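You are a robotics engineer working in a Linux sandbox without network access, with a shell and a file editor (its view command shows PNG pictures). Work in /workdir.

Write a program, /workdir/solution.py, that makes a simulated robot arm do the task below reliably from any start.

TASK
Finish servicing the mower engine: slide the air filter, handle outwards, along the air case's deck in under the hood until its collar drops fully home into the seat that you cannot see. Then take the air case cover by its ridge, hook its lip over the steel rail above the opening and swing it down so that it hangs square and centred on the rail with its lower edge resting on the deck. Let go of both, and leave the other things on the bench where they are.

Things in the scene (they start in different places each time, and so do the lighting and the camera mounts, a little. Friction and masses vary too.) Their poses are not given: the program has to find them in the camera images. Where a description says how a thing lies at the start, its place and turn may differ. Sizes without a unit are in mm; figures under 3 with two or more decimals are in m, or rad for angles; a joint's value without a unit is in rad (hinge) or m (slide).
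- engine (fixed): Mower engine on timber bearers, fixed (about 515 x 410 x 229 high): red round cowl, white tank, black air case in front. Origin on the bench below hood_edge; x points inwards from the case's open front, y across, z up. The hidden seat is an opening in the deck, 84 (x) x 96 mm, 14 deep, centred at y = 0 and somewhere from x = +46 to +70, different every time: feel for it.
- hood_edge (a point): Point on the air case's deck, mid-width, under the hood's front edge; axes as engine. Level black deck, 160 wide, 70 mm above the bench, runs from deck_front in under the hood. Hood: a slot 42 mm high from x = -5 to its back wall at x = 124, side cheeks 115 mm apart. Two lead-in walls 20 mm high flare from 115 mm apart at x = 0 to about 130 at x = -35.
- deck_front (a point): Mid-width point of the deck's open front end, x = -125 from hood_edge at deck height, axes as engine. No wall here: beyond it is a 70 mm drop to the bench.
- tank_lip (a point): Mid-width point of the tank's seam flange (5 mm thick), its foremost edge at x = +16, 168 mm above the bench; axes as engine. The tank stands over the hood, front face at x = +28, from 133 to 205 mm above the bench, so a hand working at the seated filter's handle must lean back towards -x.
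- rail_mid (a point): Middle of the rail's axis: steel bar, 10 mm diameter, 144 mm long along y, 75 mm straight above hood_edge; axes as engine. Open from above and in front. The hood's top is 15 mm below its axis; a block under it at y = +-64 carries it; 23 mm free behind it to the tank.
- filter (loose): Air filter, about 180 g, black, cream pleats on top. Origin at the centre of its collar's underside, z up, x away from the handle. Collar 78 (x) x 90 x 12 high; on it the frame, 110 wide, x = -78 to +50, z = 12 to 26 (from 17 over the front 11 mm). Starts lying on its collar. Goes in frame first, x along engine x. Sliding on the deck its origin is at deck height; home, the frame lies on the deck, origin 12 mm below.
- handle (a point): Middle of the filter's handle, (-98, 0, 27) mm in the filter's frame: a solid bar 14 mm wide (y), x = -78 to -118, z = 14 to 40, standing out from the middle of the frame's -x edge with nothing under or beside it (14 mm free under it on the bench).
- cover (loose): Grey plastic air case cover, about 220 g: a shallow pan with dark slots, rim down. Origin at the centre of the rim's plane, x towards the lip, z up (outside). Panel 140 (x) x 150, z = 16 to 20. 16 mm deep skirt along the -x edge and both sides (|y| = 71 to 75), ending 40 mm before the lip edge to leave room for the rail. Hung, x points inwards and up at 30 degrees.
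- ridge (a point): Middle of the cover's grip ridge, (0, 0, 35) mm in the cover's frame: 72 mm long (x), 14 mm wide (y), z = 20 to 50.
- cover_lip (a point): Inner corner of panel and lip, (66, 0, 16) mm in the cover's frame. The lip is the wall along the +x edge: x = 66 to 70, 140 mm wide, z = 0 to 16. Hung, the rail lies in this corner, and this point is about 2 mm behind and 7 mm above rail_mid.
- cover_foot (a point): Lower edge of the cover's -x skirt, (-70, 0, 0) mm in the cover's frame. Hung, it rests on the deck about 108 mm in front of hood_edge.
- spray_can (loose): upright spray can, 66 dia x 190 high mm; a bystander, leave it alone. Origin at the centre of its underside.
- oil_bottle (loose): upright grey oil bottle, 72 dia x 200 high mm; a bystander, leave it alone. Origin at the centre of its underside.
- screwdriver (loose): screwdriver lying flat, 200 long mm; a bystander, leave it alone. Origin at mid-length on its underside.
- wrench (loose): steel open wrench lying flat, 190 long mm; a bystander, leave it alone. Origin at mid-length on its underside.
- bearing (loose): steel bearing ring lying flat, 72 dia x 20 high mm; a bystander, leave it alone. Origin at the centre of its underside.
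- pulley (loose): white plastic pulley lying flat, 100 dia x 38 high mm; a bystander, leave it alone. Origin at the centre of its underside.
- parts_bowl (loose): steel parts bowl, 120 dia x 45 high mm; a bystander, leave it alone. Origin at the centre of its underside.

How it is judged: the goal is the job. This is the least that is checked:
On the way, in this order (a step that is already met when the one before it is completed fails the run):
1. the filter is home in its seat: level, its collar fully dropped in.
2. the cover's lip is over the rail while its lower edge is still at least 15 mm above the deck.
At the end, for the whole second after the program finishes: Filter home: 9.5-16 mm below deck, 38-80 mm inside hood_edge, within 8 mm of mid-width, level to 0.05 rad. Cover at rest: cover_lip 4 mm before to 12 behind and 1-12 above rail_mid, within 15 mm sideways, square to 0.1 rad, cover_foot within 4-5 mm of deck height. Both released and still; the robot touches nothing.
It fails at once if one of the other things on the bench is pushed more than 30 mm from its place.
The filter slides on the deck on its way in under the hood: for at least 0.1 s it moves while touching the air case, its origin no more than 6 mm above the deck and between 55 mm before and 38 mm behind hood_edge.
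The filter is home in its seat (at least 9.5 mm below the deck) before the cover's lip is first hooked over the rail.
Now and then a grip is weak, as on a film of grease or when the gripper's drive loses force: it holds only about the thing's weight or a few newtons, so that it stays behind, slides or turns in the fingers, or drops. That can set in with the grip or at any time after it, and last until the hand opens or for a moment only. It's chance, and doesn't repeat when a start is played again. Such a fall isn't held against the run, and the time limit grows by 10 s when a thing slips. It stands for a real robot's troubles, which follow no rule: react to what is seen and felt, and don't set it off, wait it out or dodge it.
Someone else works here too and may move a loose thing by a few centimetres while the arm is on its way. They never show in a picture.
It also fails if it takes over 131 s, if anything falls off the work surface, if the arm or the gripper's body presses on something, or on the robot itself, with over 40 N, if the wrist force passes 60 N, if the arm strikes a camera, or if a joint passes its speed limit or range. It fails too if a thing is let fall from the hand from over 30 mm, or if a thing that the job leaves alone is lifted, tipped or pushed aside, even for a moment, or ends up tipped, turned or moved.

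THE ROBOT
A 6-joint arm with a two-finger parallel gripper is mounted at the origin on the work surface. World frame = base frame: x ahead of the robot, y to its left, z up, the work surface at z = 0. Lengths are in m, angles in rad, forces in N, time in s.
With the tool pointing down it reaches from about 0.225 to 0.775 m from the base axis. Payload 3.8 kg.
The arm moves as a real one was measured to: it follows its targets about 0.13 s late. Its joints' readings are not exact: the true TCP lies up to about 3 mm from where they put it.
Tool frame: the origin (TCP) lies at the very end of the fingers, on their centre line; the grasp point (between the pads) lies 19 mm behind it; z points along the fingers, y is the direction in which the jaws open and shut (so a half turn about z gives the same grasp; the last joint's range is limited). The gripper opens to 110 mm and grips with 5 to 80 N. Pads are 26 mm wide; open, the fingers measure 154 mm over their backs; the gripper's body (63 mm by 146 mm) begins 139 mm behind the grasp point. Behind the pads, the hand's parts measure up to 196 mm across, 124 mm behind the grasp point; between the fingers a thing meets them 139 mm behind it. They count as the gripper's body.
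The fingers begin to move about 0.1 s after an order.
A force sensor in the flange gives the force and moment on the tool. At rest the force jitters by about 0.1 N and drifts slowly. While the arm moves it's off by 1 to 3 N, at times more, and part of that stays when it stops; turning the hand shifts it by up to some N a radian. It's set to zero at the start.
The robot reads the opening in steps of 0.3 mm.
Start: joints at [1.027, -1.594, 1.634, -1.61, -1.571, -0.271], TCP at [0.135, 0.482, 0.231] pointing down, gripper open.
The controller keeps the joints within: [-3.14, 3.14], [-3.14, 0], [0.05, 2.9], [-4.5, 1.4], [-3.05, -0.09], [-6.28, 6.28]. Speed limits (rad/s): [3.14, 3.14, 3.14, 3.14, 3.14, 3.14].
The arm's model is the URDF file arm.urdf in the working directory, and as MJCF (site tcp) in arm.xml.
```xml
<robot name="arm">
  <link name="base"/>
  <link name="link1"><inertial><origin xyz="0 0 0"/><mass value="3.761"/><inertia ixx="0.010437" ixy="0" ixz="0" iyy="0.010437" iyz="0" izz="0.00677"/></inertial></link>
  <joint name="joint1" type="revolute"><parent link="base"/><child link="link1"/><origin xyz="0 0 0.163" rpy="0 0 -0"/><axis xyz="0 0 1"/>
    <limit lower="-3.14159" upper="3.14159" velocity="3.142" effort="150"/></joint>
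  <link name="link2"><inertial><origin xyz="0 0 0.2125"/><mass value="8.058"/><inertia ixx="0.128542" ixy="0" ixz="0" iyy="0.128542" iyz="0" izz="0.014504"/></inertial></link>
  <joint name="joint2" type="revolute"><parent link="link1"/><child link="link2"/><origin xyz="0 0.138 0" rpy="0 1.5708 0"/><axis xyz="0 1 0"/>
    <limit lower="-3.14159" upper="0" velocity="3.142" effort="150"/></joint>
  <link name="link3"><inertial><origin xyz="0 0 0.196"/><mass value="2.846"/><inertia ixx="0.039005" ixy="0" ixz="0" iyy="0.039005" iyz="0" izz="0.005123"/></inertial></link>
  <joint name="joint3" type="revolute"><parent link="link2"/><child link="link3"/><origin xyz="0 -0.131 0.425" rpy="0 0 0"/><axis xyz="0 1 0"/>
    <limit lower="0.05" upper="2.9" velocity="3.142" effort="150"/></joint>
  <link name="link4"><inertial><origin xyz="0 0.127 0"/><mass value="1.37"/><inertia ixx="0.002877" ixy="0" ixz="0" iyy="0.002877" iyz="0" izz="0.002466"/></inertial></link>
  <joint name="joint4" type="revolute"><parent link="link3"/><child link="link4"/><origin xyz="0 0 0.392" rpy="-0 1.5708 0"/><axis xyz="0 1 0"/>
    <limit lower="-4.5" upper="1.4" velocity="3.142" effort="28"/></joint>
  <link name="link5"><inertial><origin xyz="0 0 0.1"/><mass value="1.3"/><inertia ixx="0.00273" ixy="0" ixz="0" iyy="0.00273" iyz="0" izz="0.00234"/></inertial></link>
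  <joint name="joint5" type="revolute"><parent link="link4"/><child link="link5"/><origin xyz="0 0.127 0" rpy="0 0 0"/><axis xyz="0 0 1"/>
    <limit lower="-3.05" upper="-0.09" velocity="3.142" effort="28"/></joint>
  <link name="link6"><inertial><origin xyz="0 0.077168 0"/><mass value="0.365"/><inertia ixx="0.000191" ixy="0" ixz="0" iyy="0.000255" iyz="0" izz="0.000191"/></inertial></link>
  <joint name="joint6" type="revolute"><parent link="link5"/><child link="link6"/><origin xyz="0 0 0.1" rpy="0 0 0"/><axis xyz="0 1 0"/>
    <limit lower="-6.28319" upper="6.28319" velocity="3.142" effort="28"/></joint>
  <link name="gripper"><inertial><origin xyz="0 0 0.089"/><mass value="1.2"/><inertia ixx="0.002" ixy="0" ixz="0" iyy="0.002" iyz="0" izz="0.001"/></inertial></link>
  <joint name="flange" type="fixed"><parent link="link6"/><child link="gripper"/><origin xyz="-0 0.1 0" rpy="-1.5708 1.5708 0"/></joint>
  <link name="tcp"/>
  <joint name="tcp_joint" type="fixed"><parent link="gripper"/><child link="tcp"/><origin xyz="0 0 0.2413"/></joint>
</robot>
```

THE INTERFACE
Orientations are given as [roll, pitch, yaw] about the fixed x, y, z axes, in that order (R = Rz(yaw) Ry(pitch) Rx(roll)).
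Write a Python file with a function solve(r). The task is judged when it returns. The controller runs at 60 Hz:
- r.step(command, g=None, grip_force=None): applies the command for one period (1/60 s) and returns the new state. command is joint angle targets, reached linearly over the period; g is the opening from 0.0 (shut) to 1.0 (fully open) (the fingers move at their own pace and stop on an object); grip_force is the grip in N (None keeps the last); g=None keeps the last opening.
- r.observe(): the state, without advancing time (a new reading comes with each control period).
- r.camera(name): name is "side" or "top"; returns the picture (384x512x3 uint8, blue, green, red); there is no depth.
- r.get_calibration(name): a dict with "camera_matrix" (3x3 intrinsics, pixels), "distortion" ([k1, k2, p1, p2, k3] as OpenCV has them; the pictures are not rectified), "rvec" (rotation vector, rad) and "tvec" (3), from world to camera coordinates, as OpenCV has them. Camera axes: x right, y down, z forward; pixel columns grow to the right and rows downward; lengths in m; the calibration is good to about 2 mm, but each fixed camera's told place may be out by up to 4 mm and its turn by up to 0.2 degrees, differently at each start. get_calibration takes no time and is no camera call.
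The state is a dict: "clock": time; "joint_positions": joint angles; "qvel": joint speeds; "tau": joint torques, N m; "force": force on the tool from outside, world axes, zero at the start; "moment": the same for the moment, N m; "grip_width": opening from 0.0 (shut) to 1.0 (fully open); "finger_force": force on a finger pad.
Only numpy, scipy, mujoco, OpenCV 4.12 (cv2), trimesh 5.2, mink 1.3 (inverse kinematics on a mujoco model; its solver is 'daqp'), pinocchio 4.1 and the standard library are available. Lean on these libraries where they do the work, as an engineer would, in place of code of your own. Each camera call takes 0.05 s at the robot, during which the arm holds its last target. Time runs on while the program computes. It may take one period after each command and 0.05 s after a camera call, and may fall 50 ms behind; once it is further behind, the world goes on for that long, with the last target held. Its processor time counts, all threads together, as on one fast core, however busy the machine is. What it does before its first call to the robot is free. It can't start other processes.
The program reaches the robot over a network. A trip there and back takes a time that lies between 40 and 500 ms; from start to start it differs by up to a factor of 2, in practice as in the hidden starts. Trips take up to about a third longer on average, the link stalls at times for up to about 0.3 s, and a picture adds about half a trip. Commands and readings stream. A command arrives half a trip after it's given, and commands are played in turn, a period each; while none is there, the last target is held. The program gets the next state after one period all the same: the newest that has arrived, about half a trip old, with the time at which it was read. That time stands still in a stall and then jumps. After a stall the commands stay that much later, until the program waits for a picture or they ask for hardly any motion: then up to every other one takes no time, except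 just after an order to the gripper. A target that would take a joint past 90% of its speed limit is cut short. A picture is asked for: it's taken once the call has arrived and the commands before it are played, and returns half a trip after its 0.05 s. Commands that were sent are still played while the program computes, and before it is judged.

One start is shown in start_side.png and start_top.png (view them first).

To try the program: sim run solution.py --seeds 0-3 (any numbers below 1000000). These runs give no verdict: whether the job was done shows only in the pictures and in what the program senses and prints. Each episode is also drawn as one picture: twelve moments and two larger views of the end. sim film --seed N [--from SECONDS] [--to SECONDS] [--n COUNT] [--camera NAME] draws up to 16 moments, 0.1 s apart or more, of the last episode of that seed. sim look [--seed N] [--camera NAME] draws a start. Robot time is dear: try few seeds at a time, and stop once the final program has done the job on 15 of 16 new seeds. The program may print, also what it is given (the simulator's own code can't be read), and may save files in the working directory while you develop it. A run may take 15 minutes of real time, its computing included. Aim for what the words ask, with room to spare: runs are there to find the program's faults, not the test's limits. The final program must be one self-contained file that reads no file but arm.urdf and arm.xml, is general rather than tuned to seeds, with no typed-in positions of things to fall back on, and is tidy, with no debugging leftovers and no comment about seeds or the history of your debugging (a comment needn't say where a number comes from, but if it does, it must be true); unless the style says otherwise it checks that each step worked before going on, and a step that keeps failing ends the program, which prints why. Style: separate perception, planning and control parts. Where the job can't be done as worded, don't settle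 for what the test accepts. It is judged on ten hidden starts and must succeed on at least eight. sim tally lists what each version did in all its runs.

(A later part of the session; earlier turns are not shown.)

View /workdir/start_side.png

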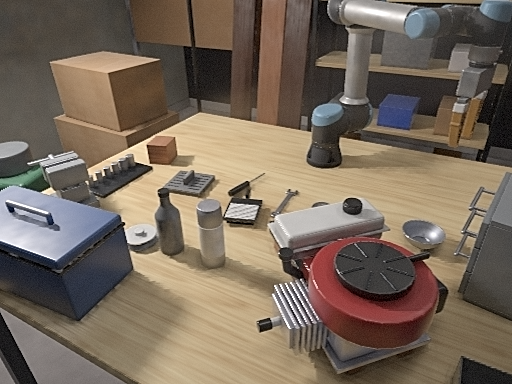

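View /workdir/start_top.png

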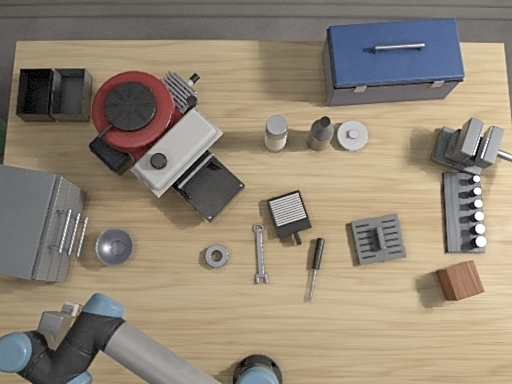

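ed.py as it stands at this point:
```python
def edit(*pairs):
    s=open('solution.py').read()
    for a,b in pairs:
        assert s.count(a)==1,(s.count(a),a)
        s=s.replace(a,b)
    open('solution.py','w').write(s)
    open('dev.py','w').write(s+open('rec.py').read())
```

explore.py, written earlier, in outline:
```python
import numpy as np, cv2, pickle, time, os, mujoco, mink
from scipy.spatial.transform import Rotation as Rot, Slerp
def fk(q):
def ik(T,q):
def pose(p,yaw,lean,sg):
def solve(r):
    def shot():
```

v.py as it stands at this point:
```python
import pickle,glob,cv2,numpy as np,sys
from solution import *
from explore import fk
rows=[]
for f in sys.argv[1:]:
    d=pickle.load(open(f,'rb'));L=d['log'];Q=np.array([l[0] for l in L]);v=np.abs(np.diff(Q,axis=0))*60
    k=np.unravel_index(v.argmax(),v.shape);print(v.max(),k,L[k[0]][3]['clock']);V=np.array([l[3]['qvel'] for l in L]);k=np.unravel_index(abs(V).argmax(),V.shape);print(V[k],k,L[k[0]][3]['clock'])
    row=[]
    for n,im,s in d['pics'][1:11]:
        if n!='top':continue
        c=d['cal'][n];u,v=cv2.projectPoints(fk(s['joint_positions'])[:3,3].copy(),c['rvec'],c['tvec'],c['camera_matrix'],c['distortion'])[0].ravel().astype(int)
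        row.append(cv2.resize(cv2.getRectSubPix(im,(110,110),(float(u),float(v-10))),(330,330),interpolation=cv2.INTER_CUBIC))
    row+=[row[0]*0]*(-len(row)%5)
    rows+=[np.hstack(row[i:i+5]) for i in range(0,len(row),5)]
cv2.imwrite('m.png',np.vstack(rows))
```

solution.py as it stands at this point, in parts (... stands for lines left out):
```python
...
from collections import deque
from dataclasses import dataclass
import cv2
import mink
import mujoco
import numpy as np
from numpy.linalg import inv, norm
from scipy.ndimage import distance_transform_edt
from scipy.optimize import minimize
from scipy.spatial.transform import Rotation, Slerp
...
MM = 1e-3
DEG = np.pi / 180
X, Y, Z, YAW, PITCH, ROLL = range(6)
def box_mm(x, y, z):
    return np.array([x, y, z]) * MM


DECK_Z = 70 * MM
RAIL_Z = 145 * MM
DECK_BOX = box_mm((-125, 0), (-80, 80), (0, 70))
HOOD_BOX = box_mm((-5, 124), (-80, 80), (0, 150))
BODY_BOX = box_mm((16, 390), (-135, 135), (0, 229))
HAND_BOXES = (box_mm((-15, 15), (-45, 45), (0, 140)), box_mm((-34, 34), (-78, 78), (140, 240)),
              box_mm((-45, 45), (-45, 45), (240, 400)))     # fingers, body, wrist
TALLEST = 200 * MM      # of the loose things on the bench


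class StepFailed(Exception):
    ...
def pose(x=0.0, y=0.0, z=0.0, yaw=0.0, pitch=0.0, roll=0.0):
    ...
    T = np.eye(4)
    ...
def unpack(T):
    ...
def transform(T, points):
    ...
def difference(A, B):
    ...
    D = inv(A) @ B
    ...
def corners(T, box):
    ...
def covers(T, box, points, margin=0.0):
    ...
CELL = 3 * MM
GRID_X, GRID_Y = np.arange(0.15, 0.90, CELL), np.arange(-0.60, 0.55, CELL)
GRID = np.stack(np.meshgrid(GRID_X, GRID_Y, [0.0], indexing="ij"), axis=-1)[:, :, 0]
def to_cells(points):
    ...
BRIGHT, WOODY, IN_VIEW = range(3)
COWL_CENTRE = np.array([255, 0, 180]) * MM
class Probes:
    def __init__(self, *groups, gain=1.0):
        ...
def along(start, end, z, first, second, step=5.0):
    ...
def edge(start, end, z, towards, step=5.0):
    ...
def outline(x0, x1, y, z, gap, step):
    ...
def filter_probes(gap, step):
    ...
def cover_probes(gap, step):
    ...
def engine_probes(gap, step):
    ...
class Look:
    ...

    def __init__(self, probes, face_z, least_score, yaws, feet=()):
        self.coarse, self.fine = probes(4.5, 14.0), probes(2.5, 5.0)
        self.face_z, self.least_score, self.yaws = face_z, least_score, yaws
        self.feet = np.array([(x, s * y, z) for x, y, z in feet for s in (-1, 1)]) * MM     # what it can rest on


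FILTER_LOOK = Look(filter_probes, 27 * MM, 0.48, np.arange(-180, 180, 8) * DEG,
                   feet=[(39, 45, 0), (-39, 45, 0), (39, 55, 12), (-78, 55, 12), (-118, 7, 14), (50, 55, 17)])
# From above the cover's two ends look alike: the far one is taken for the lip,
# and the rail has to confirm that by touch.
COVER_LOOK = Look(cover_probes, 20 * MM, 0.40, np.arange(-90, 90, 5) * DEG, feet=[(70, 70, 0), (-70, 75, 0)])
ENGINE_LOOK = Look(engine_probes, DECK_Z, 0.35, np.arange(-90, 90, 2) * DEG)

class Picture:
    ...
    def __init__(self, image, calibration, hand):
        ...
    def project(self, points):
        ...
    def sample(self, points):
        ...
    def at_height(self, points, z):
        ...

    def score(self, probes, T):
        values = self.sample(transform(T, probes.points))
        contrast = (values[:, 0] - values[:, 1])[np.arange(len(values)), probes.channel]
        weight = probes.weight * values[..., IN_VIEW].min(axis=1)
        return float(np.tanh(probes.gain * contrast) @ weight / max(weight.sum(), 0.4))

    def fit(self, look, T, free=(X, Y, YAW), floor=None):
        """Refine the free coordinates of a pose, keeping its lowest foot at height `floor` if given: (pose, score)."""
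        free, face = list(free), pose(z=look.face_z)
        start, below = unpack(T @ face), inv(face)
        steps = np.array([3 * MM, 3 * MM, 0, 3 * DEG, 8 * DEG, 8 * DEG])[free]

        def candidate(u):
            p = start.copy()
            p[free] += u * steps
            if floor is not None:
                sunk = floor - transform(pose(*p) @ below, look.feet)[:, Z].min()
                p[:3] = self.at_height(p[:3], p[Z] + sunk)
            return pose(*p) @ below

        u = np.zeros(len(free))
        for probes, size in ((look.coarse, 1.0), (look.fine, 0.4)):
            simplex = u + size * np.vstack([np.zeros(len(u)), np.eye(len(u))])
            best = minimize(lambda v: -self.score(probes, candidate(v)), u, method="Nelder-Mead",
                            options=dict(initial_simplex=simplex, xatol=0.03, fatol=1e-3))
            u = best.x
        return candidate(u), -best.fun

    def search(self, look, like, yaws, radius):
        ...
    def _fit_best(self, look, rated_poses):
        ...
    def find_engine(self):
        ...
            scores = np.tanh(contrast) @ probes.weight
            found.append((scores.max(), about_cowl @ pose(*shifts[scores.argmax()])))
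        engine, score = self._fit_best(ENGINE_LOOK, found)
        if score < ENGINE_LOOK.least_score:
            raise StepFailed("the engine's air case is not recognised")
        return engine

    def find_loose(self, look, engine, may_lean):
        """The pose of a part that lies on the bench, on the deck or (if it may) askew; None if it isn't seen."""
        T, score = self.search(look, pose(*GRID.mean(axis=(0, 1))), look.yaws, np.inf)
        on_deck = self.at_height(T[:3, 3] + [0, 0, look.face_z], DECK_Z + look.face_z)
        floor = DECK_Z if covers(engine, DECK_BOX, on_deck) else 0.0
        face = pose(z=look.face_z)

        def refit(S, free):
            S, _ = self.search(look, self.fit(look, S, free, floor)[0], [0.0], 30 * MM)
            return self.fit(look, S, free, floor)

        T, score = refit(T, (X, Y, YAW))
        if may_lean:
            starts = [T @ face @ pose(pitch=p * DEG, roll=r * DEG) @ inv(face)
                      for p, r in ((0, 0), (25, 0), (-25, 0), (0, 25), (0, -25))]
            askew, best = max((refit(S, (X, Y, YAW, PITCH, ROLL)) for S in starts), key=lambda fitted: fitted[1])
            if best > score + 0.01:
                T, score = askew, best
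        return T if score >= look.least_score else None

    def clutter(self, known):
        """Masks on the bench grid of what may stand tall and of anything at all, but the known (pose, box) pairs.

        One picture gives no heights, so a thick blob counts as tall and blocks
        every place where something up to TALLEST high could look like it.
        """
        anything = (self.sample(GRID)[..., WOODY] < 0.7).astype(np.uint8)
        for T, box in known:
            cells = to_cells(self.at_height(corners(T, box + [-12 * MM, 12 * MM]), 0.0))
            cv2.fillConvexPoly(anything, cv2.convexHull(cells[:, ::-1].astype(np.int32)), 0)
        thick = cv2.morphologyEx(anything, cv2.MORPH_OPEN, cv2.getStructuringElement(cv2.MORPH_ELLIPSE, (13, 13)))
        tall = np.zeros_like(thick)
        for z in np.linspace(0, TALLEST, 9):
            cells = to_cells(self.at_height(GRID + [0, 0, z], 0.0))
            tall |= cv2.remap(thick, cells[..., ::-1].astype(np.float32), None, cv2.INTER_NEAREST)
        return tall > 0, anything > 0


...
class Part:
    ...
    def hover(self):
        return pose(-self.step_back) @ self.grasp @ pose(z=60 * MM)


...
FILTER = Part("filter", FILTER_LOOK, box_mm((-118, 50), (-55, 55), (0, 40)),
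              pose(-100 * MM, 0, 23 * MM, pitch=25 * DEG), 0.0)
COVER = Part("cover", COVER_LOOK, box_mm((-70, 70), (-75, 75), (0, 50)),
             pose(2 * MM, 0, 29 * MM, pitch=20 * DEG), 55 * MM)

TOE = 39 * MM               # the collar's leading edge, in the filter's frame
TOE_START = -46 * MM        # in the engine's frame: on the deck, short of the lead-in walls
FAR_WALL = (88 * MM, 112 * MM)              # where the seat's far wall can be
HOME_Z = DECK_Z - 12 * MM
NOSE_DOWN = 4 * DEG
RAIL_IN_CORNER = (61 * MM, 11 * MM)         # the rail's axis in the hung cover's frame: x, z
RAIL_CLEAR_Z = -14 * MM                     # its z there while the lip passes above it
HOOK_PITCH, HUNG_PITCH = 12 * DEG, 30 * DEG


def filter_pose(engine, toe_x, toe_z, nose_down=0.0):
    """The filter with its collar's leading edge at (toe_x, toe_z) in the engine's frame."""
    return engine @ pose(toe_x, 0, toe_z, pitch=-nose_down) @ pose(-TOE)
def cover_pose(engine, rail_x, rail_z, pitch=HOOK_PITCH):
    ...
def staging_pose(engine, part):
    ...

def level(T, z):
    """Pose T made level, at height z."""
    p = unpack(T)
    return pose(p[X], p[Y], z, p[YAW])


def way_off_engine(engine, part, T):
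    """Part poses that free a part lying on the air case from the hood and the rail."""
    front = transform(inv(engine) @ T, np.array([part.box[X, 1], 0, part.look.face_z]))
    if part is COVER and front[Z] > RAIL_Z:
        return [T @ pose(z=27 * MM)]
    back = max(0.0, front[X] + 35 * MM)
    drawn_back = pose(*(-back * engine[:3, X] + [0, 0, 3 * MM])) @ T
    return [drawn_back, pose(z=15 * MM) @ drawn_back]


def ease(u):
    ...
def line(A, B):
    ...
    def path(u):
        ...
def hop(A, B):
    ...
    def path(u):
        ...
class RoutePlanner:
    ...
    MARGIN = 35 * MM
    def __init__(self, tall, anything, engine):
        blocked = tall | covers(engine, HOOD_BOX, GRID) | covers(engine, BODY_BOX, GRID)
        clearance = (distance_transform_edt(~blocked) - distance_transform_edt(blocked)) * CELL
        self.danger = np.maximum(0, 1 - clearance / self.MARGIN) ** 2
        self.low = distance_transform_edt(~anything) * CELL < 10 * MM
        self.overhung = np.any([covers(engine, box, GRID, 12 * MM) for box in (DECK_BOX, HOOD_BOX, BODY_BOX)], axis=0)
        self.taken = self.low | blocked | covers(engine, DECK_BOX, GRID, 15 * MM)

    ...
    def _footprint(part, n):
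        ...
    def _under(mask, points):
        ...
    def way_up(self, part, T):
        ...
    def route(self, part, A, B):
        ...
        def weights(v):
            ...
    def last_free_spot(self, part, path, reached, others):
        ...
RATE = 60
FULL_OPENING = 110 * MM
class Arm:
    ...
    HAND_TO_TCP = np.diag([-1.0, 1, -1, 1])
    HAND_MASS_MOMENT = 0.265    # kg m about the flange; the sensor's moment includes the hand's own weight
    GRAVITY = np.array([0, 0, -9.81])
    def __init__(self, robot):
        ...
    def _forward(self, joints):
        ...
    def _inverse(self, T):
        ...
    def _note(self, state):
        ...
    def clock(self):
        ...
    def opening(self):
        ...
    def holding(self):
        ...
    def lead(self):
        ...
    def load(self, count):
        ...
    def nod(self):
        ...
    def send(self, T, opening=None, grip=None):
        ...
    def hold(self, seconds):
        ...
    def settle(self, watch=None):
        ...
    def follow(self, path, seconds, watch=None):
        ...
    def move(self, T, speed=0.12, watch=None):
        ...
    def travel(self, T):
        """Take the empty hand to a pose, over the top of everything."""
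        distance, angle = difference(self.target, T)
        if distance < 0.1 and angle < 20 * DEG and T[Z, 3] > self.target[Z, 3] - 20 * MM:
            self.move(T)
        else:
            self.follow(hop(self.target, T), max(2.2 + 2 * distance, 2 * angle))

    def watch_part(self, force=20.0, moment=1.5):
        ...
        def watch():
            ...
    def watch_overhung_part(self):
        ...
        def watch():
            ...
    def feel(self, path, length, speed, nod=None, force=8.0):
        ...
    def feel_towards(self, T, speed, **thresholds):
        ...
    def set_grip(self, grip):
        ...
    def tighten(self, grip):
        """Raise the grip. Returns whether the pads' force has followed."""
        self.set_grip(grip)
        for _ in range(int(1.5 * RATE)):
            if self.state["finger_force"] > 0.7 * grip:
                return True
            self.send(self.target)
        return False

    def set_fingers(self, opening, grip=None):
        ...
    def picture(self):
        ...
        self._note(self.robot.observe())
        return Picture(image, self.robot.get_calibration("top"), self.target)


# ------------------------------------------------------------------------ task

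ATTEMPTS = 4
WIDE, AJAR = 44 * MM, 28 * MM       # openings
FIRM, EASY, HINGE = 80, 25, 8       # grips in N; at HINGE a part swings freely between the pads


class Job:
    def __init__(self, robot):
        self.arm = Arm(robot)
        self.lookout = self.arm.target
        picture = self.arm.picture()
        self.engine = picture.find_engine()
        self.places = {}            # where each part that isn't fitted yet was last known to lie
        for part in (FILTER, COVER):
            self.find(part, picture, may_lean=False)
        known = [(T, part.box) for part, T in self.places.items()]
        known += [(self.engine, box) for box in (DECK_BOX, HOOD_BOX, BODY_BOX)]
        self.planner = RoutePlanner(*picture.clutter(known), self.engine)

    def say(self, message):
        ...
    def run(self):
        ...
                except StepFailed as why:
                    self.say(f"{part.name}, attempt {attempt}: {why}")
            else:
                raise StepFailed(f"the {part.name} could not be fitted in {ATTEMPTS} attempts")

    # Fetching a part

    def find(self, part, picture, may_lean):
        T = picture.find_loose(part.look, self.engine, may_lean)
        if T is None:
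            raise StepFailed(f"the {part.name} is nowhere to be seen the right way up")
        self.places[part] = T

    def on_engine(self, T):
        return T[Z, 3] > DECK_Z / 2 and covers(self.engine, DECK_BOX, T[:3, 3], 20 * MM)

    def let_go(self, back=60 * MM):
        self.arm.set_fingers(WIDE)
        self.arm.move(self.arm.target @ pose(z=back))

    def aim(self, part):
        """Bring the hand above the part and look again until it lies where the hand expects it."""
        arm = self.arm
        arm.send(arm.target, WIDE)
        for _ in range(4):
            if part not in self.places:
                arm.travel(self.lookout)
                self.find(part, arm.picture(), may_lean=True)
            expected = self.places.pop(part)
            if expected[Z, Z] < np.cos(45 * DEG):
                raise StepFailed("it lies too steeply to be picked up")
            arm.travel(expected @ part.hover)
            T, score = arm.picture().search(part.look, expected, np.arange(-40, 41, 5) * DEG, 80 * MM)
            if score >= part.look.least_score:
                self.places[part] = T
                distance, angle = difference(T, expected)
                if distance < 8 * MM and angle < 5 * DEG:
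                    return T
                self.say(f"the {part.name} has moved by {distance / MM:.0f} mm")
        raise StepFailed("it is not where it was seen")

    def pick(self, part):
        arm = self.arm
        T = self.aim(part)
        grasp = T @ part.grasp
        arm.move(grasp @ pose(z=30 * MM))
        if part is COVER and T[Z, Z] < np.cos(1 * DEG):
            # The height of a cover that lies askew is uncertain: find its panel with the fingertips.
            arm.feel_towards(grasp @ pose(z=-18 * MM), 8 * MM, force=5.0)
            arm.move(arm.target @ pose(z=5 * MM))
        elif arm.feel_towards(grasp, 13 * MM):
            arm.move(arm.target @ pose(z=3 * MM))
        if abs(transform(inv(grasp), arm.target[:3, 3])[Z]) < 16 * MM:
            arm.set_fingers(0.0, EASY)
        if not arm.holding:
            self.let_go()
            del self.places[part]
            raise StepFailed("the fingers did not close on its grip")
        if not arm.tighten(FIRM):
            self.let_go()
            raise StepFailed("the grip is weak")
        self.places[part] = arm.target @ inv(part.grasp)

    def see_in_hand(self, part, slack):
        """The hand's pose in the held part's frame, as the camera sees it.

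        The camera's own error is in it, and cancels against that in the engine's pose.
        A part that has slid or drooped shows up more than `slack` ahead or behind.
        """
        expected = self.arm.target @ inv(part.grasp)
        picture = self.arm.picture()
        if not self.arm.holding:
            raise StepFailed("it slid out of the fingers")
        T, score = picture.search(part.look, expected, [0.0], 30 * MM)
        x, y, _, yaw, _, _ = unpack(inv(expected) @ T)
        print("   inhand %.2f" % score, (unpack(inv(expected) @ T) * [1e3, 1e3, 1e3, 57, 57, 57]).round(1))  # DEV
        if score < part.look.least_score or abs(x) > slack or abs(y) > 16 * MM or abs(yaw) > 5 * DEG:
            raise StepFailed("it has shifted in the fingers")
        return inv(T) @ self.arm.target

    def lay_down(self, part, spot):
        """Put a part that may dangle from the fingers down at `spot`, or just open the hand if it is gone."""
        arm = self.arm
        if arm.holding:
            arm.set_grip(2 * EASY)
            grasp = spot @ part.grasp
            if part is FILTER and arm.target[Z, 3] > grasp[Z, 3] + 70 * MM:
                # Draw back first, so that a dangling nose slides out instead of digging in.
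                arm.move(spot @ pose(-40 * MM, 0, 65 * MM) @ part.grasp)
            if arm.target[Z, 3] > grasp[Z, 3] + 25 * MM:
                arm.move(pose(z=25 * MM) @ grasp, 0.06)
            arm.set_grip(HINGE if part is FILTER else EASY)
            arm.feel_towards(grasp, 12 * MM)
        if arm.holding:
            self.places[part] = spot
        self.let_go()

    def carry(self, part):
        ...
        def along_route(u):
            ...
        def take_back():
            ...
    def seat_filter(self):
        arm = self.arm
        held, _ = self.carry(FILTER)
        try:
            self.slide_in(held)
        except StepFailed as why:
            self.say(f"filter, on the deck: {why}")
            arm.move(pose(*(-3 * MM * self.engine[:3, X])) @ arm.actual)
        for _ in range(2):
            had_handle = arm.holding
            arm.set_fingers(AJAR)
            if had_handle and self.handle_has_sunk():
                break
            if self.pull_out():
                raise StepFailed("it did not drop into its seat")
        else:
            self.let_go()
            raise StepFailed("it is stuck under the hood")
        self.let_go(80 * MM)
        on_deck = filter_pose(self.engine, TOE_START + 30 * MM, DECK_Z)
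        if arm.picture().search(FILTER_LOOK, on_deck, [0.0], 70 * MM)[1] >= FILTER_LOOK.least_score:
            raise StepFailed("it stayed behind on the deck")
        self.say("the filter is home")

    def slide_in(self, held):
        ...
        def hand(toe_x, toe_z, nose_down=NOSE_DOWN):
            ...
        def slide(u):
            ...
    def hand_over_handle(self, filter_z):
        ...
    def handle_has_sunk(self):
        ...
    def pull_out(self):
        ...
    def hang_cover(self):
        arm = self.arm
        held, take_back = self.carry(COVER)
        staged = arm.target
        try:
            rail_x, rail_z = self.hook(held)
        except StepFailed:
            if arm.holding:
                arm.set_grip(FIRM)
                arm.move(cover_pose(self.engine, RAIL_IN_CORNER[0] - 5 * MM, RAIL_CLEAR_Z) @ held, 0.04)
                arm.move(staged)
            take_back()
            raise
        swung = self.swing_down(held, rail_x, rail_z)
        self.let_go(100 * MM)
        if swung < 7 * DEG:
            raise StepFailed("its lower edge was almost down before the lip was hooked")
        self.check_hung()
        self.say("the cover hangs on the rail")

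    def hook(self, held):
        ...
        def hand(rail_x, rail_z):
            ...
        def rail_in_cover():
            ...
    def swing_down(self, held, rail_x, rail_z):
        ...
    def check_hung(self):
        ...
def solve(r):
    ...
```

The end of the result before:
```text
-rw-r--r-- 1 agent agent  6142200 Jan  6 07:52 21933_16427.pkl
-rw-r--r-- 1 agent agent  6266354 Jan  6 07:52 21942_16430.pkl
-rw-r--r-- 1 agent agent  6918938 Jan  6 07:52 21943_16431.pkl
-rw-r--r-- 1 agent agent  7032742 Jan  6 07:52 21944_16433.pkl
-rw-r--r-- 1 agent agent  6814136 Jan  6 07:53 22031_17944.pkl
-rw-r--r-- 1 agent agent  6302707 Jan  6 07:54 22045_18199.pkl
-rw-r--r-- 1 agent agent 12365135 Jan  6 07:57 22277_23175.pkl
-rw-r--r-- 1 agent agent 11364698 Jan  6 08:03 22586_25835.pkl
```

```bash
cd /workdir; python - <<'E'
from ed import edit
edit(
('''            askew, best = max((refit(S, (X, Y, YAW, PITCH, ROLL)) for S in starts), key=lambda fitted: fitted[1])
            if best > score + 0.01:
                T, score = askew, best
''','''            # A tilt and its mirror image about the line of sight look much alike,
            # so a pose is preferred if it is level and ruled out if it enters the air case.
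            fits = [(T, score + 0.01)] + [refit(S, (X, Y, YAW, PITCH, ROLL)) for S in starts]
            T, score = max(fits, key=lambda fitted: fitted[1] - 0.05 * look.enters_case(inv(engine) @ fitted[0]))
'''),
('''# what it can rest on
''','''# what it can rest on

    def enters_case(self, T):
        """Whether a foot would be inside the deck or among the lead-in walls, with T in the engine's frame."""
        feet = transform(T, self.feet)
        return any((covers(np.eye(4), box, feet) & (feet[:, Z] < box[Z, 1] - 8 * MM)).any()
                   for box in (DECK_BOX, *LEAD_IN_BOXES))
'''),
("BODY_BOX = box","LEAD_IN_BOXES = (box_mm((-30, 124), (58, 80), (70, 90)), box_mm((-30, 124), (-80, -58), (70, 90)))\nBODY_BOX = box"),
("self.grasp @ pose(z=60 * MM)","self.grasp @ pose(z=38 * MM)"),
("front[X] + 35 * MM)","front[X] + 12 * MM)"),
("    return [drawn_back, pose(z=15 * MM) @ drawn_back]","    return [drawn_back, pose(z=(15 if part is FILTER else 30) * MM) @ drawn_back]"),
("self.taken = self.low | blocked | covers(engine, DECK_BOX, GRID, 15 * MM)","self.taken = (room < 20 * MM) | blocked | covers(engine, DECK_BOX, GRID, 20 * MM)"),
("        self.low = distance_transform_edt(~anything) * CELL < 10 * MM\n","        room = distance_transform_edt(~anything) * CELL\n        self.low = room < 10 * MM\n"),
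("int(1.5 * RATE)):\n            if self.state[\"finger","int(1.2 * RATE)):\n            if self.state[\"finger"),
("WIDE, AJAR = 44 * MM","WIDE, AJAR = 50 * MM"),
("abs(y) > 16 * MM","abs(y) > 19 * MM"),
("            arm.travel(expected @ part.hover)\n","""            arm.travel(expected @ part.hover @ pose(z=0.0 if is_level(expected) else 20 * MM))
"""),
("part is COVER and T[Z, Z] < np.cos(1 * DEG):","part is COVER and not is_level(T):"),
("-18 * MM), 8 * MM, force=5.0)","-18 * MM), 7 * MM, force=4.0)"),
("elif arm.feel_towards(grasp, 13 * MM):","elif arm.feel_towards(grasp, 11 * MM, force=6.0):"),
("def way_off_engine","def is_level(T):\n    return T[Z, Z] > np.cos(1 * DEG)\n\n\ndef way_off_engine"),
("def let_go(self, back=60 * MM):","def let_go(self, back=50 * MM):"),
("T[Z, 3] > self.target[Z, 3] - 20 * MM","T[Z, 3] > self.target[Z, 3] - 25 * MM"),
)
E
cat > t5.py <<'E'
from solution import *
import pickle,glob,sys
from explore import fk
np.set_printoptions(precision=1,suppress=True,linewidth=200)
for f in sorted(glob.glob('logs/*'))[6:]:
    d=pickle.load(open(f,'rb'));o=[]
    for k,(n,im,s) in enumerate(d['pics']):
        H=fk(s['joint_positions'])@Arm.HAND_TO_TCP;P=Picture(im,d['cal']['top'],H)
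        if k==0:E=P.find_engine();continue
        h=unpack(inv(E)@H)
        if abs(h[1])<.03 and 24<h[PITCH]/DEG<26 and h[2]>.17: o.append('nofilter %.2f'%P.search(FILTER_LOOK,filter_pose(E,TOE_START+.03,DECK_Z),[0.],.07)[1])
        if (h[PITCH]>.75 and h[2]>.17) or H[1,3]>.45: o.append(unpack(inv(E)@P.find_loose(COVER_LOOK,E,True))*[1e3,1e3,1e3,57.3,57.3,57.3])
    print(f,*o)
E
python t5.py; . mk.sh; mk ia.py "dict(filter=('drop',.75),cover=('drop',.999))"; mk ib.py "dict(filter=('weak',.8),cover=('drop',.6))"; sim run ia.py --seeds 11-12; sim run ib.py --seeds 13-14
```

```text
logs/21686_12293.pkl nofilter 0.18 [-46.8  -0.2 104.9   0.2  28.6  -1.3]
logs/21692_12297.pkl nofilter 0.20 [-47.3   0.9 107.   -0.4  29.    2.7]
logs/21713_12295.pkl nofilter 0.39 [-47.6   0.  104.3   0.1  28.8   0.5]
logs/21725_12292.pkl [-395.2 -295.5    0.   -31.2   -0.     0. ]
logs/21933_16427.pkl nofilter 0.23 [-45.9  -0.7 109.8   1.1  30.8  -3.5]
logs/21942_16430.pkl nofilter 0.17 [-47.   -0.8 105.9   0.2  29.2  -1.5]
logs/21943_16431.pkl nofilter 0.07 [-46.2  -0.1 105.   -0.1  28.9   1. ]
logs/21944_16433.pkl nofilter 0.13 [-46.2  -0.4 104.5  -0.1  29.4   0.2]
logs/22031_17944.pkl nofilter 0.39 [-46.4  -1.1 104.6  -0.   27.9  -1.6]
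logs/22045_18199.pkl nofilter 0.16 [-46.1  -0.1 105.2  -0.3  29.7   0.5]
logs/22277_23175.pkl nofilter 0.10 [-47.1   0.9 105.4  -0.4  28.6   1.6] [-46.8  -0.2 103.9  -0.1  28.1  -0.8] [-47.1   1.2 106.2  -0.6  29.1   1.9]
logs/22586_25835.pkl nofilter 0.18 [-166.5   13.7   35.    -4.9   29.7   -0.2] [-48.   -1.5 105.4   0.2  28.6  -1.6]
seed 11: ran (127.5 s, 2.52 s of it while the program computed)
  peaks (forces smoothed over 0.04 s; joint_speed as a share of its limit): {'wrist_N': 38.31, 'joint_speed': 0.47}
  printed:
       inhand 0.88 [-0.4  0.  -0.   0.3 -0.   0. ]
       INJECT filter
     16.5 s  filter, attempt 1: it slid out of the fingers
       found [-212.  -10.   -0.  -10.   -0.    0.]
       inhand 0.86 [-0.2  1.1  0.   0.1 -0.   0. ]
       inhand 0.77 [-1.3  1.1  0.  -0.2 -0.  -0. ]
       wall 91.7
     48.6 s  the filter is home
       INJECT cover
     65.1 s  cover, attempt 1: it slid out of the fingers
       found [-95.   4.  93.   2.  17.   2.]
       inhand 0.74 [-6.6  1.8  1.4  0.2  0.   0. ]
     96.9 s  cover, attempt 2: it ran into something
       inhand 0.77 [-1.   2.   0.2  0.3  0.   0.1]
       rail True [60.1  6.7]
       foot None
    125.8 s  cover off its ideal place by 0.7 mm inwards, 0.4 mm across, -0.0 deg
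    125.8 s  the cover hangs on the rail
    /workdir/logs/22981_29491.pkl
seed 12: ran (66.69 s, 2.66 s of it while the program computed)
  peaks (forces smoothed over 0.04 s; joint_speed as a share of its limit): {'wrist_N': 3.99, 'joint_speed': 0.58}
  printed:
       inhand 0.76 [-0.3  4.5  0.  -0.2 -0.  -0. ]
       INJECT filter
     17.2 s  filter, attempt 1: it slid out of the fingers
       found [-169.  -62.   40.    9.   26.    3.]
     33.0 s  filter, attempt 2: the fingers did not close on its grip
       found [-169.  -63.   40.   13.   26.    1.]
     48.9 s  filter, attempt 3: the fingers did not close on its grip
       found [-170.  -64.   37.   16.   25.    0.]
     65.0 s  filter, attempt 4: the fingers did not close on its grip
    stopped: the filter could not be fitted in 4 attempts
    /workdir/logs/22886_29492.pkl
seed 11 drawn, picture: /workdir/pics/film_27_11.png
seed 12 drawn, picture: /workdir/pics/film_27_12.png
2 run
seed 13: ran (97.43 s, 2.25 s of it while the program computed)
  peaks (forces smoothed over 0.04 s; joint_speed as a share of its limit): {'wrist_N': 17.85, 'joint_speed': 0.41}; upsets: ['filter was moved 32 mm at 4.0 s']
  printed:
      5.5 s  the filter has moved by 32 mm
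       inhand 0.73 [-0.6  0.1 -0.   0.1 -0.  -0. ]
       INJECT filter
     24.7 s  filter, attempt 1: it turned in the fingers
       inhand 0.75 [-1.   0.3 -0.   0.5 -0.   0. ]
       inhand 0.69 [-1.7 -0.8  0.   0.2 -0.   0. ]
       wall 89.5
     47.7 s  the filter is home
       INJECT cover
     62.0 s  cover, attempt 1: it slid out of the fingers
       found [-199. -106.    0.   -8.   -0.    0.]
       inhand 0.72 [-1.2 -1.8  0.2  0.1  0.   0. ]
       rail True [61.5 11. ]
       foot 17.175731876902862
     95.8 s  cover off its ideal place by 1.0 mm inwards, 0.7 mm across, -0.0 deg
     95.8 s  the cover hangs on the rail
    /workdir/logs/23132_32370.pkl
seed 14: ran (100.88 s, 1.81 s of it while the program computed)
  peaks (forces smoothed over 0.04 s; joint_speed as a share of its limit): {'wrist_N': 17.14, 'joint_speed': 0.56}
  printed:
       inhand 0.85 [-0.   3.9  0.   0.  -0.   0. ]
       INJECT filter
     24.5 s  filter, attempt 1: it turned in the fingers
       inhand 0.86 [-0.5  3.9 -0.  -0.1 -0.  -0. ]
       inhand 0.74 [ 0.9  3.9  0.  -0.  -0.  -0. ]
       wall 104.5
     49.7 s  the filter is home
       INJECT cover
     62.8 s  cover, attempt 1: it slid out of the fingers
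       found [-179.   -7.   37.  -26.   30.    1.]
       inhand 0.75 [ 1.7  4.5 -0.4  1.   0.   0.2]
       rail True [59.9 13.2]
       foot 17.79059819551608
     99.3 s  cover off its ideal place by 1.1 mm inwards, -0.6 mm across, 0.0 deg
     99.3 s  the cover hangs on the rail
    /workdir/logs/23143_32371.pkl
seed 13 drawn, picture: /workdir/pics/film_29_13.png
seed 14 drawn, picture: /workdir/pics/film_29_14.png
2 run
```

```bash
cd /workdir; python v.py logs/22886_29492.pkl; python pl.py logs/22886_29492.pkl 22 35 a.png; python pl.py logs/22981_29491.pkl 72 126 b.png
```

View /workdir/pics/film_27_12.png

View /workdir/m.png

View /workdir/b.png

```text
1.8334626535507899 (np.int64(1221), np.int64(0)) 23.75
-1.8120411488325323 (np.int64(1254), np.int64(0)) 24.2667
```

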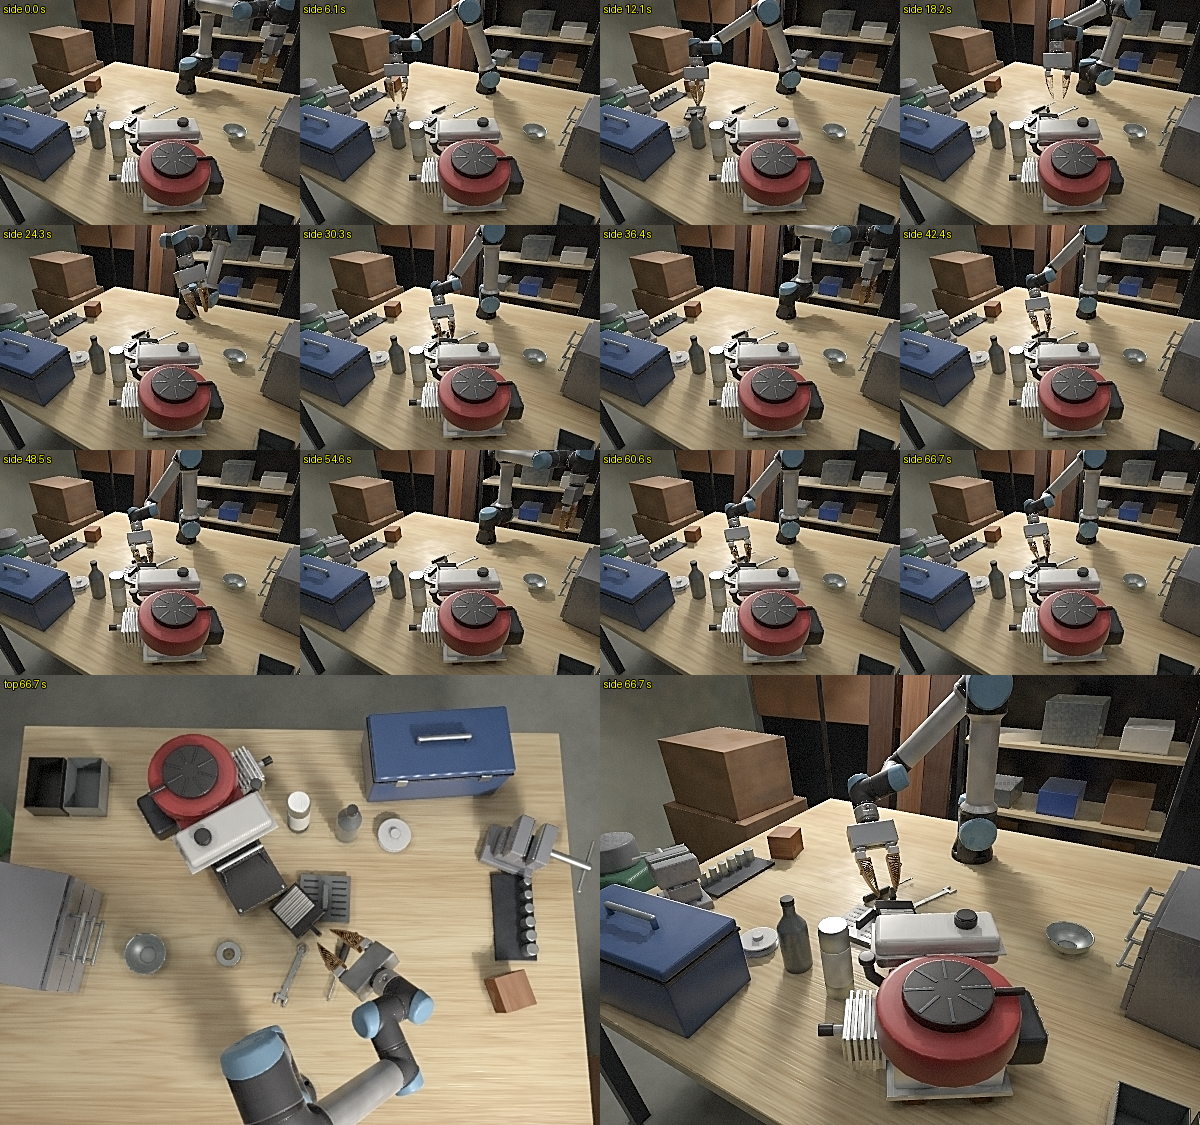

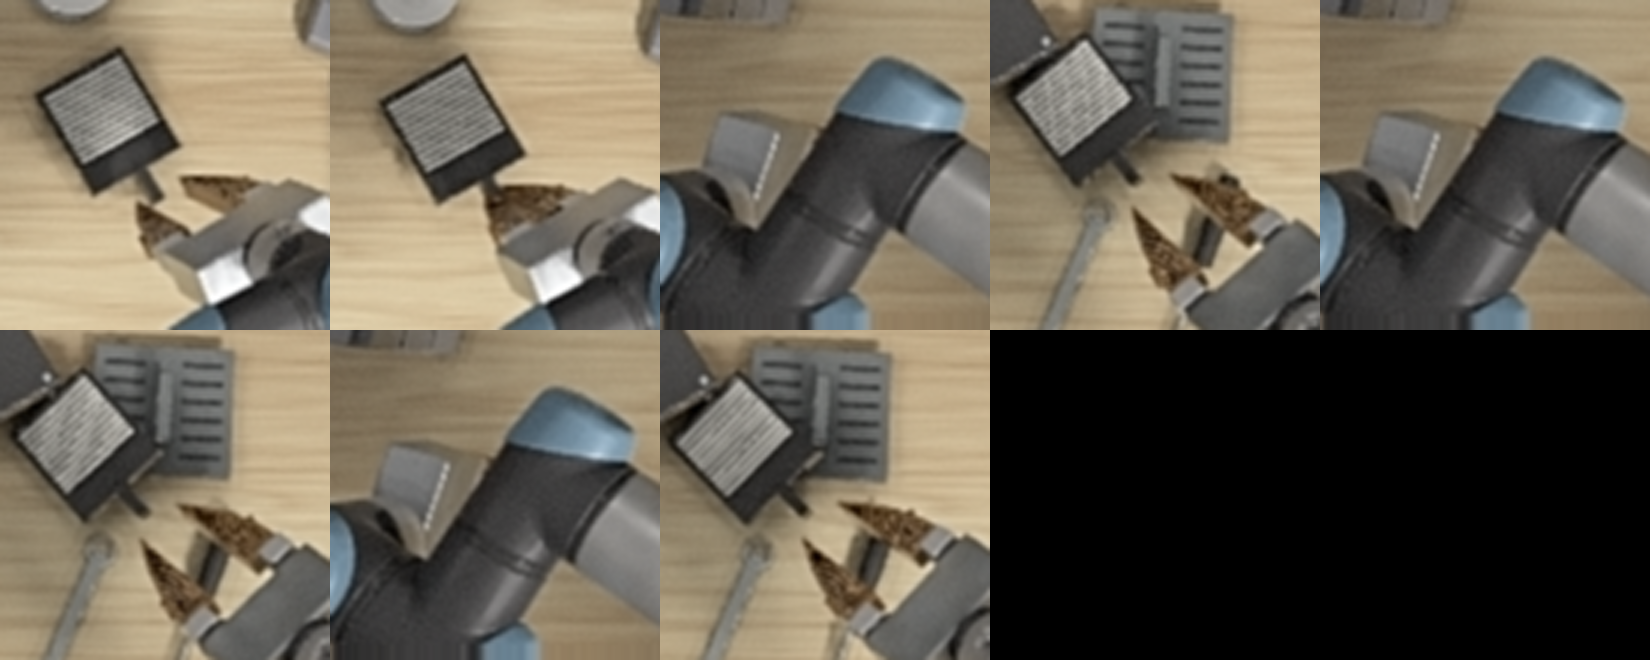

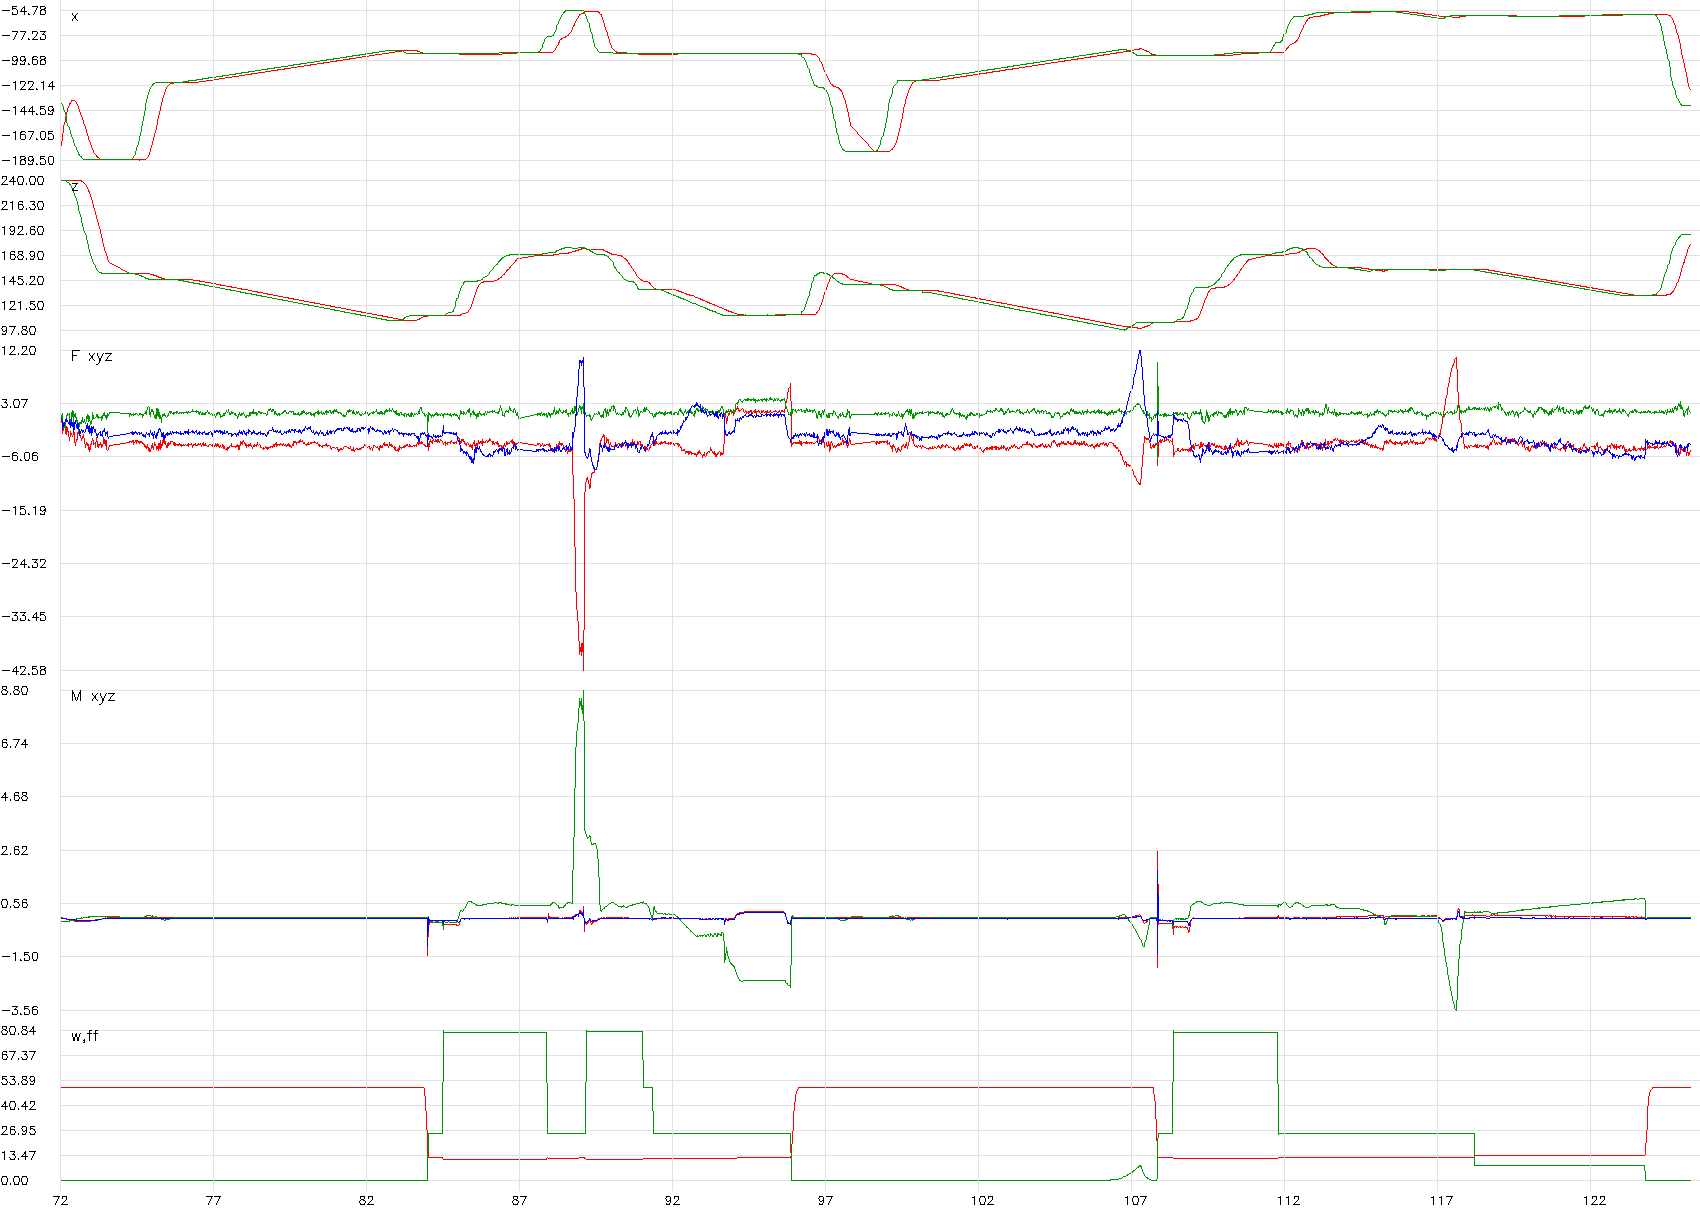

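```bash
cd /workdir; python - <<'E'
from ed import edit
s=open('solution.py').read()
a=s.index("    def enters_case");b=s.index("FILTER_LOOK = ")
c=s.index("    def find_loose");d=s.index("    def clutter")
edit(
(s[a:b],'''    def unlikeliness(self, T, solids):
        """A penalty for a resting pose's tilt and for feet that are inside one of the (pose, box) solids."""
        feet, depth = transform(T, self.feet), 0.0
        for S, box in solids:
            local = transform(inv(S), feet)
            ways_out = np.c_[local[:, :2] - box[:2, 0], box[:, 1] - local]
            depth = max(depth, ways_out.min(axis=1).max())
        return 0.001 * np.arccos(min(1.0, T[Z, Z])) / DEG + 0.005 * min(depth / MM, 20)


'''),
(s[c:d],'''    def find_flat(self, look):
        """The pose of a part that lies flat on the bench: (pose, score)."""
        return self.search(look, pose(*GRID.mean(axis=(0, 1))), look.yaws, np.inf)

    def find_fallen(self, look, engine, others):
        """The pose of a part that may lie askew, on the deck or on the other (pose, box) things: (pose, score).

        A tilt and its mirror image about the line of sight look much alike, so
        the fit prefers the least tilt at which the part is not inside anything.
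        """
        T, _ = self.find_flat(look)
        on_deck = self.at_height(T[:3, 3] + [0, 0, look.face_z], DECK_Z + look.face_z)
        floor = DECK_Z if covers(engine, DECK_BOX, on_deck) else 0.0
        solids = [(engine, box) for box in (DECK_BOX, *SIDE_WALL_BOXES)] + others
        face = pose(z=look.face_z)

        def penalty(S):
            return look.unlikeliness(S, solids)

        def refit(S, free):
            S, _ = self.search(look, self.fit(look, S, free, floor, penalty)[0], [0.0], 30 * MM)
            return self.fit(look, S, free, floor, penalty)

        fits = [refit(T, (X, Y, YAW))]
        for pitch, roll in ((5, 0), (30, 0), (-20, 0), (0, 20), (0, -20)):
            tilted = fits[0][0] @ face @ pose(pitch=pitch * DEG, roll=roll * DEG) @ inv(face)
            fits.append(refit(tilted, (X, Y, YAW, PITCH, ROLL)))
        T, score = max(fits, key=lambda fitted: fitted[1])
        return fits[0] if fits[0][1] > score - 0.003 else (T, score)

'''),
("LEAD_IN_BOXES = (box_mm((-30, 124), (58, 80), (70, 90)), box_mm((-30, 124), (-80, -58), (70, 90)))",
 "SIDE_WALL_BOXES = [box_mm((x, 124), y, (70, top)) for x, top in ((-35, 90), (-5, 135))\n                   for y in ((58, 100), (-100, -58))]      # lead-in walls and cheeks"),
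('''free=(X, Y, YAW), floor=None):
        """Refine the free coordinates of a pose, keeping its lowest foot at height `floor` if given: (pose, score)."""
''','''free=(X, Y, YAW), floor=None, penalty=lambda T: 0.0):
        """Refine the free coordinates of a pose, with its lowest foot at height `floor` if given: (pose, score)."""
'''),
('''        u = np.zeros(len(free))
''','''        def cost(u, probes):
            S = candidate(u)
            return penalty(S) - self.score(probes, S)

        u = np.zeros(len(free))
'''),
("minimize(lambda v: -self.score(probes, candidate(v)), u, method","minimize(cost, u, args=(probes,), method"),
("self.find(part, picture, may_lean=False)","self.note_place(part, *picture.find_flat(part.look))"),
('''    def find(self, part, picture, may_lean):
        T = picture.find_loose(part.look, self.engine, may_lean)
        if T is None:
''','''    def note_place(self, part, T, score):
        if score < part.look.least_score:
'''),
("                self.find(part, arm.picture(), may_lean=True)\n","""                picture = arm.picture()
                others = [(COVER_LOOK_PLACEHOLDER)]
                self.note_place(part, *picture.find_fallen(part.look, self.engine, others))
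""".replace("(COVER_LOOK_PLACEHOLDER)","(picture.fit(other.look, T)[0], other.slab) for other, T in self.places.items()")),
('''    @property
    def hover''','''    @property
    def slab(self):
        """Its extent without the handle's or the ridge's height."""
        return np.vstack([self.box[:2], [0.0, self.look.face_z]])

    @property
    def hover'''),
("RAIL_CLEAR_Z = -14 * MM ","RAIL_CLEAR_Z = -19 * MM "),
("FIRM, EASY, HINGE = 80, 25, 8 ","FIRM, STEADY, EASY, HINGE = 80, 50, 18, 8 "),
("arm.set_grip(2 * EASY)","arm.set_grip(STEADY)"),
("70 * MM)[1] >= FILTER_LOOK.least_score:","70 * MM)[1] > 1.2 * FILTER_LOOK.least_score:"),
("                arm.set_grip(FIRM)\n                arm.move(cover_pose","                arm.move(cover_pose"),
("                arm.move(staged)\n","                arm.move(staged)\n                arm.set_grip(FIRM)\n"),
("return [T @ pose(z=27 * MM)]","return [T @ pose(z=RAIL_IN_CORNER[1] - RAIL_CLEAR_Z)]"),
)
E
cat > t5.py <<'E'
from solution import *
import pickle,glob,sys,time
from explore import fk
np.set_printoptions(precision=0,suppress=True,linewidth=200)
for f in sorted(glob.glob('logs/*'))[12:]:
    d=pickle.load(open(f,'rb'));print(f)
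    for k,(n,im,s) in enumerate(d['pics']):
        H=fk(s['joint_positions'])@Arm.HAND_TO_TCP;P=Picture(im,d['cal']['top'],H)
        if k==0:E=P.find_engine();C=P.find_flat(COVER_LOOK)[0];continue
        h=unpack(inv(E)@H)
        if k==len(d['pics'])-1 and h[2]>.17 or H[1,3]>.45:
            fil=P.find_flat(FILTER_LOOK)[1]>.48;t=time.time()
            T,sc=P.find_fallen(FILTER_LOOK,E,[(P.fit(COVER_LOOK,C)[0],COVER.slab)]) if fil else P.find_fallen(COVER_LOOK,E,[])
            print('  ',k,'filter' if fil else 'cover',unpack(inv(E)@T)*[1e3,1e3,1e3,57.3,57.3,57.3],'%.2f t %.1f'%(sc,time.time()-t))
E
python t5.py
```

```text
logs/21943_16431.pkl
   8 cover [-47.   0. 105.  -0.  28.   2.] 0.83 t 1.6
logs/21944_16433.pkl
   8 cover [-46.  -0. 104.  -0.  29.   1.] 0.75 t 1.5
logs/22031_17944.pkl
   8 cover [-46.  -1. 105.  -0.  29.  -2.] 0.70 t 1.6
logs/22045_18199.pkl
   7 cover [-46.  -0. 104.  -0.  28.   1.] 0.72 t 1.5
logs/22277_23175.pkl
   12 cover [-47.  -0. 103.  -0.  28.  -1.] 0.73 t 1.8
   15 cover [-47.   1. 104.  -0.  28.   1.] 0.68 t 1.6
logs/22586_25835.pkl
   10 cover [-166.   14.   35.   -5.   30.   -0.] 0.65 t 1.7
   13 cover [-48.  -1. 105.   0.  28.  -1.] 0.70 t 1.6
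logs/22886_29492.pkl
   3 filter [-179.  -72.   15.    6.   -9.  -11.] 0.78 t 1.7
   5 filter [-179.  -73.   13.    9.   -7.  -10.] 0.76 t 1.6
   7 filter [-169.  -67.   35.   16.   24.   -6.] 0.76 t 1.6
logs/22981_29491.pkl
   3 filter [-212.  -10.   -0.  -10.   -0.    0.] 0.80 t 2.3
   10 cover [-96.   2.  81.   2.   8.  -1.] 0.77 t 2.4
   15 cover [-47.   1. 105.  -0.  28.   2.] 0.78 t 1.7
logs/23132_32370.pkl
   9 cover [-199. -106.    0.   -8.   -0.    0.] 0.66 t 1.5
   12 cover [-47.  -0. 107.   1.  29.  -3.] 0.69 t 1.7
logs/23143_32371.pkl
   8 cover [-179.   -7.   37.  -26.   30.    1.] 0.72 t 1.6
   11 cover [-47.  -1. 109.   1.  30.  -3.] 0.70 t 1.5
```

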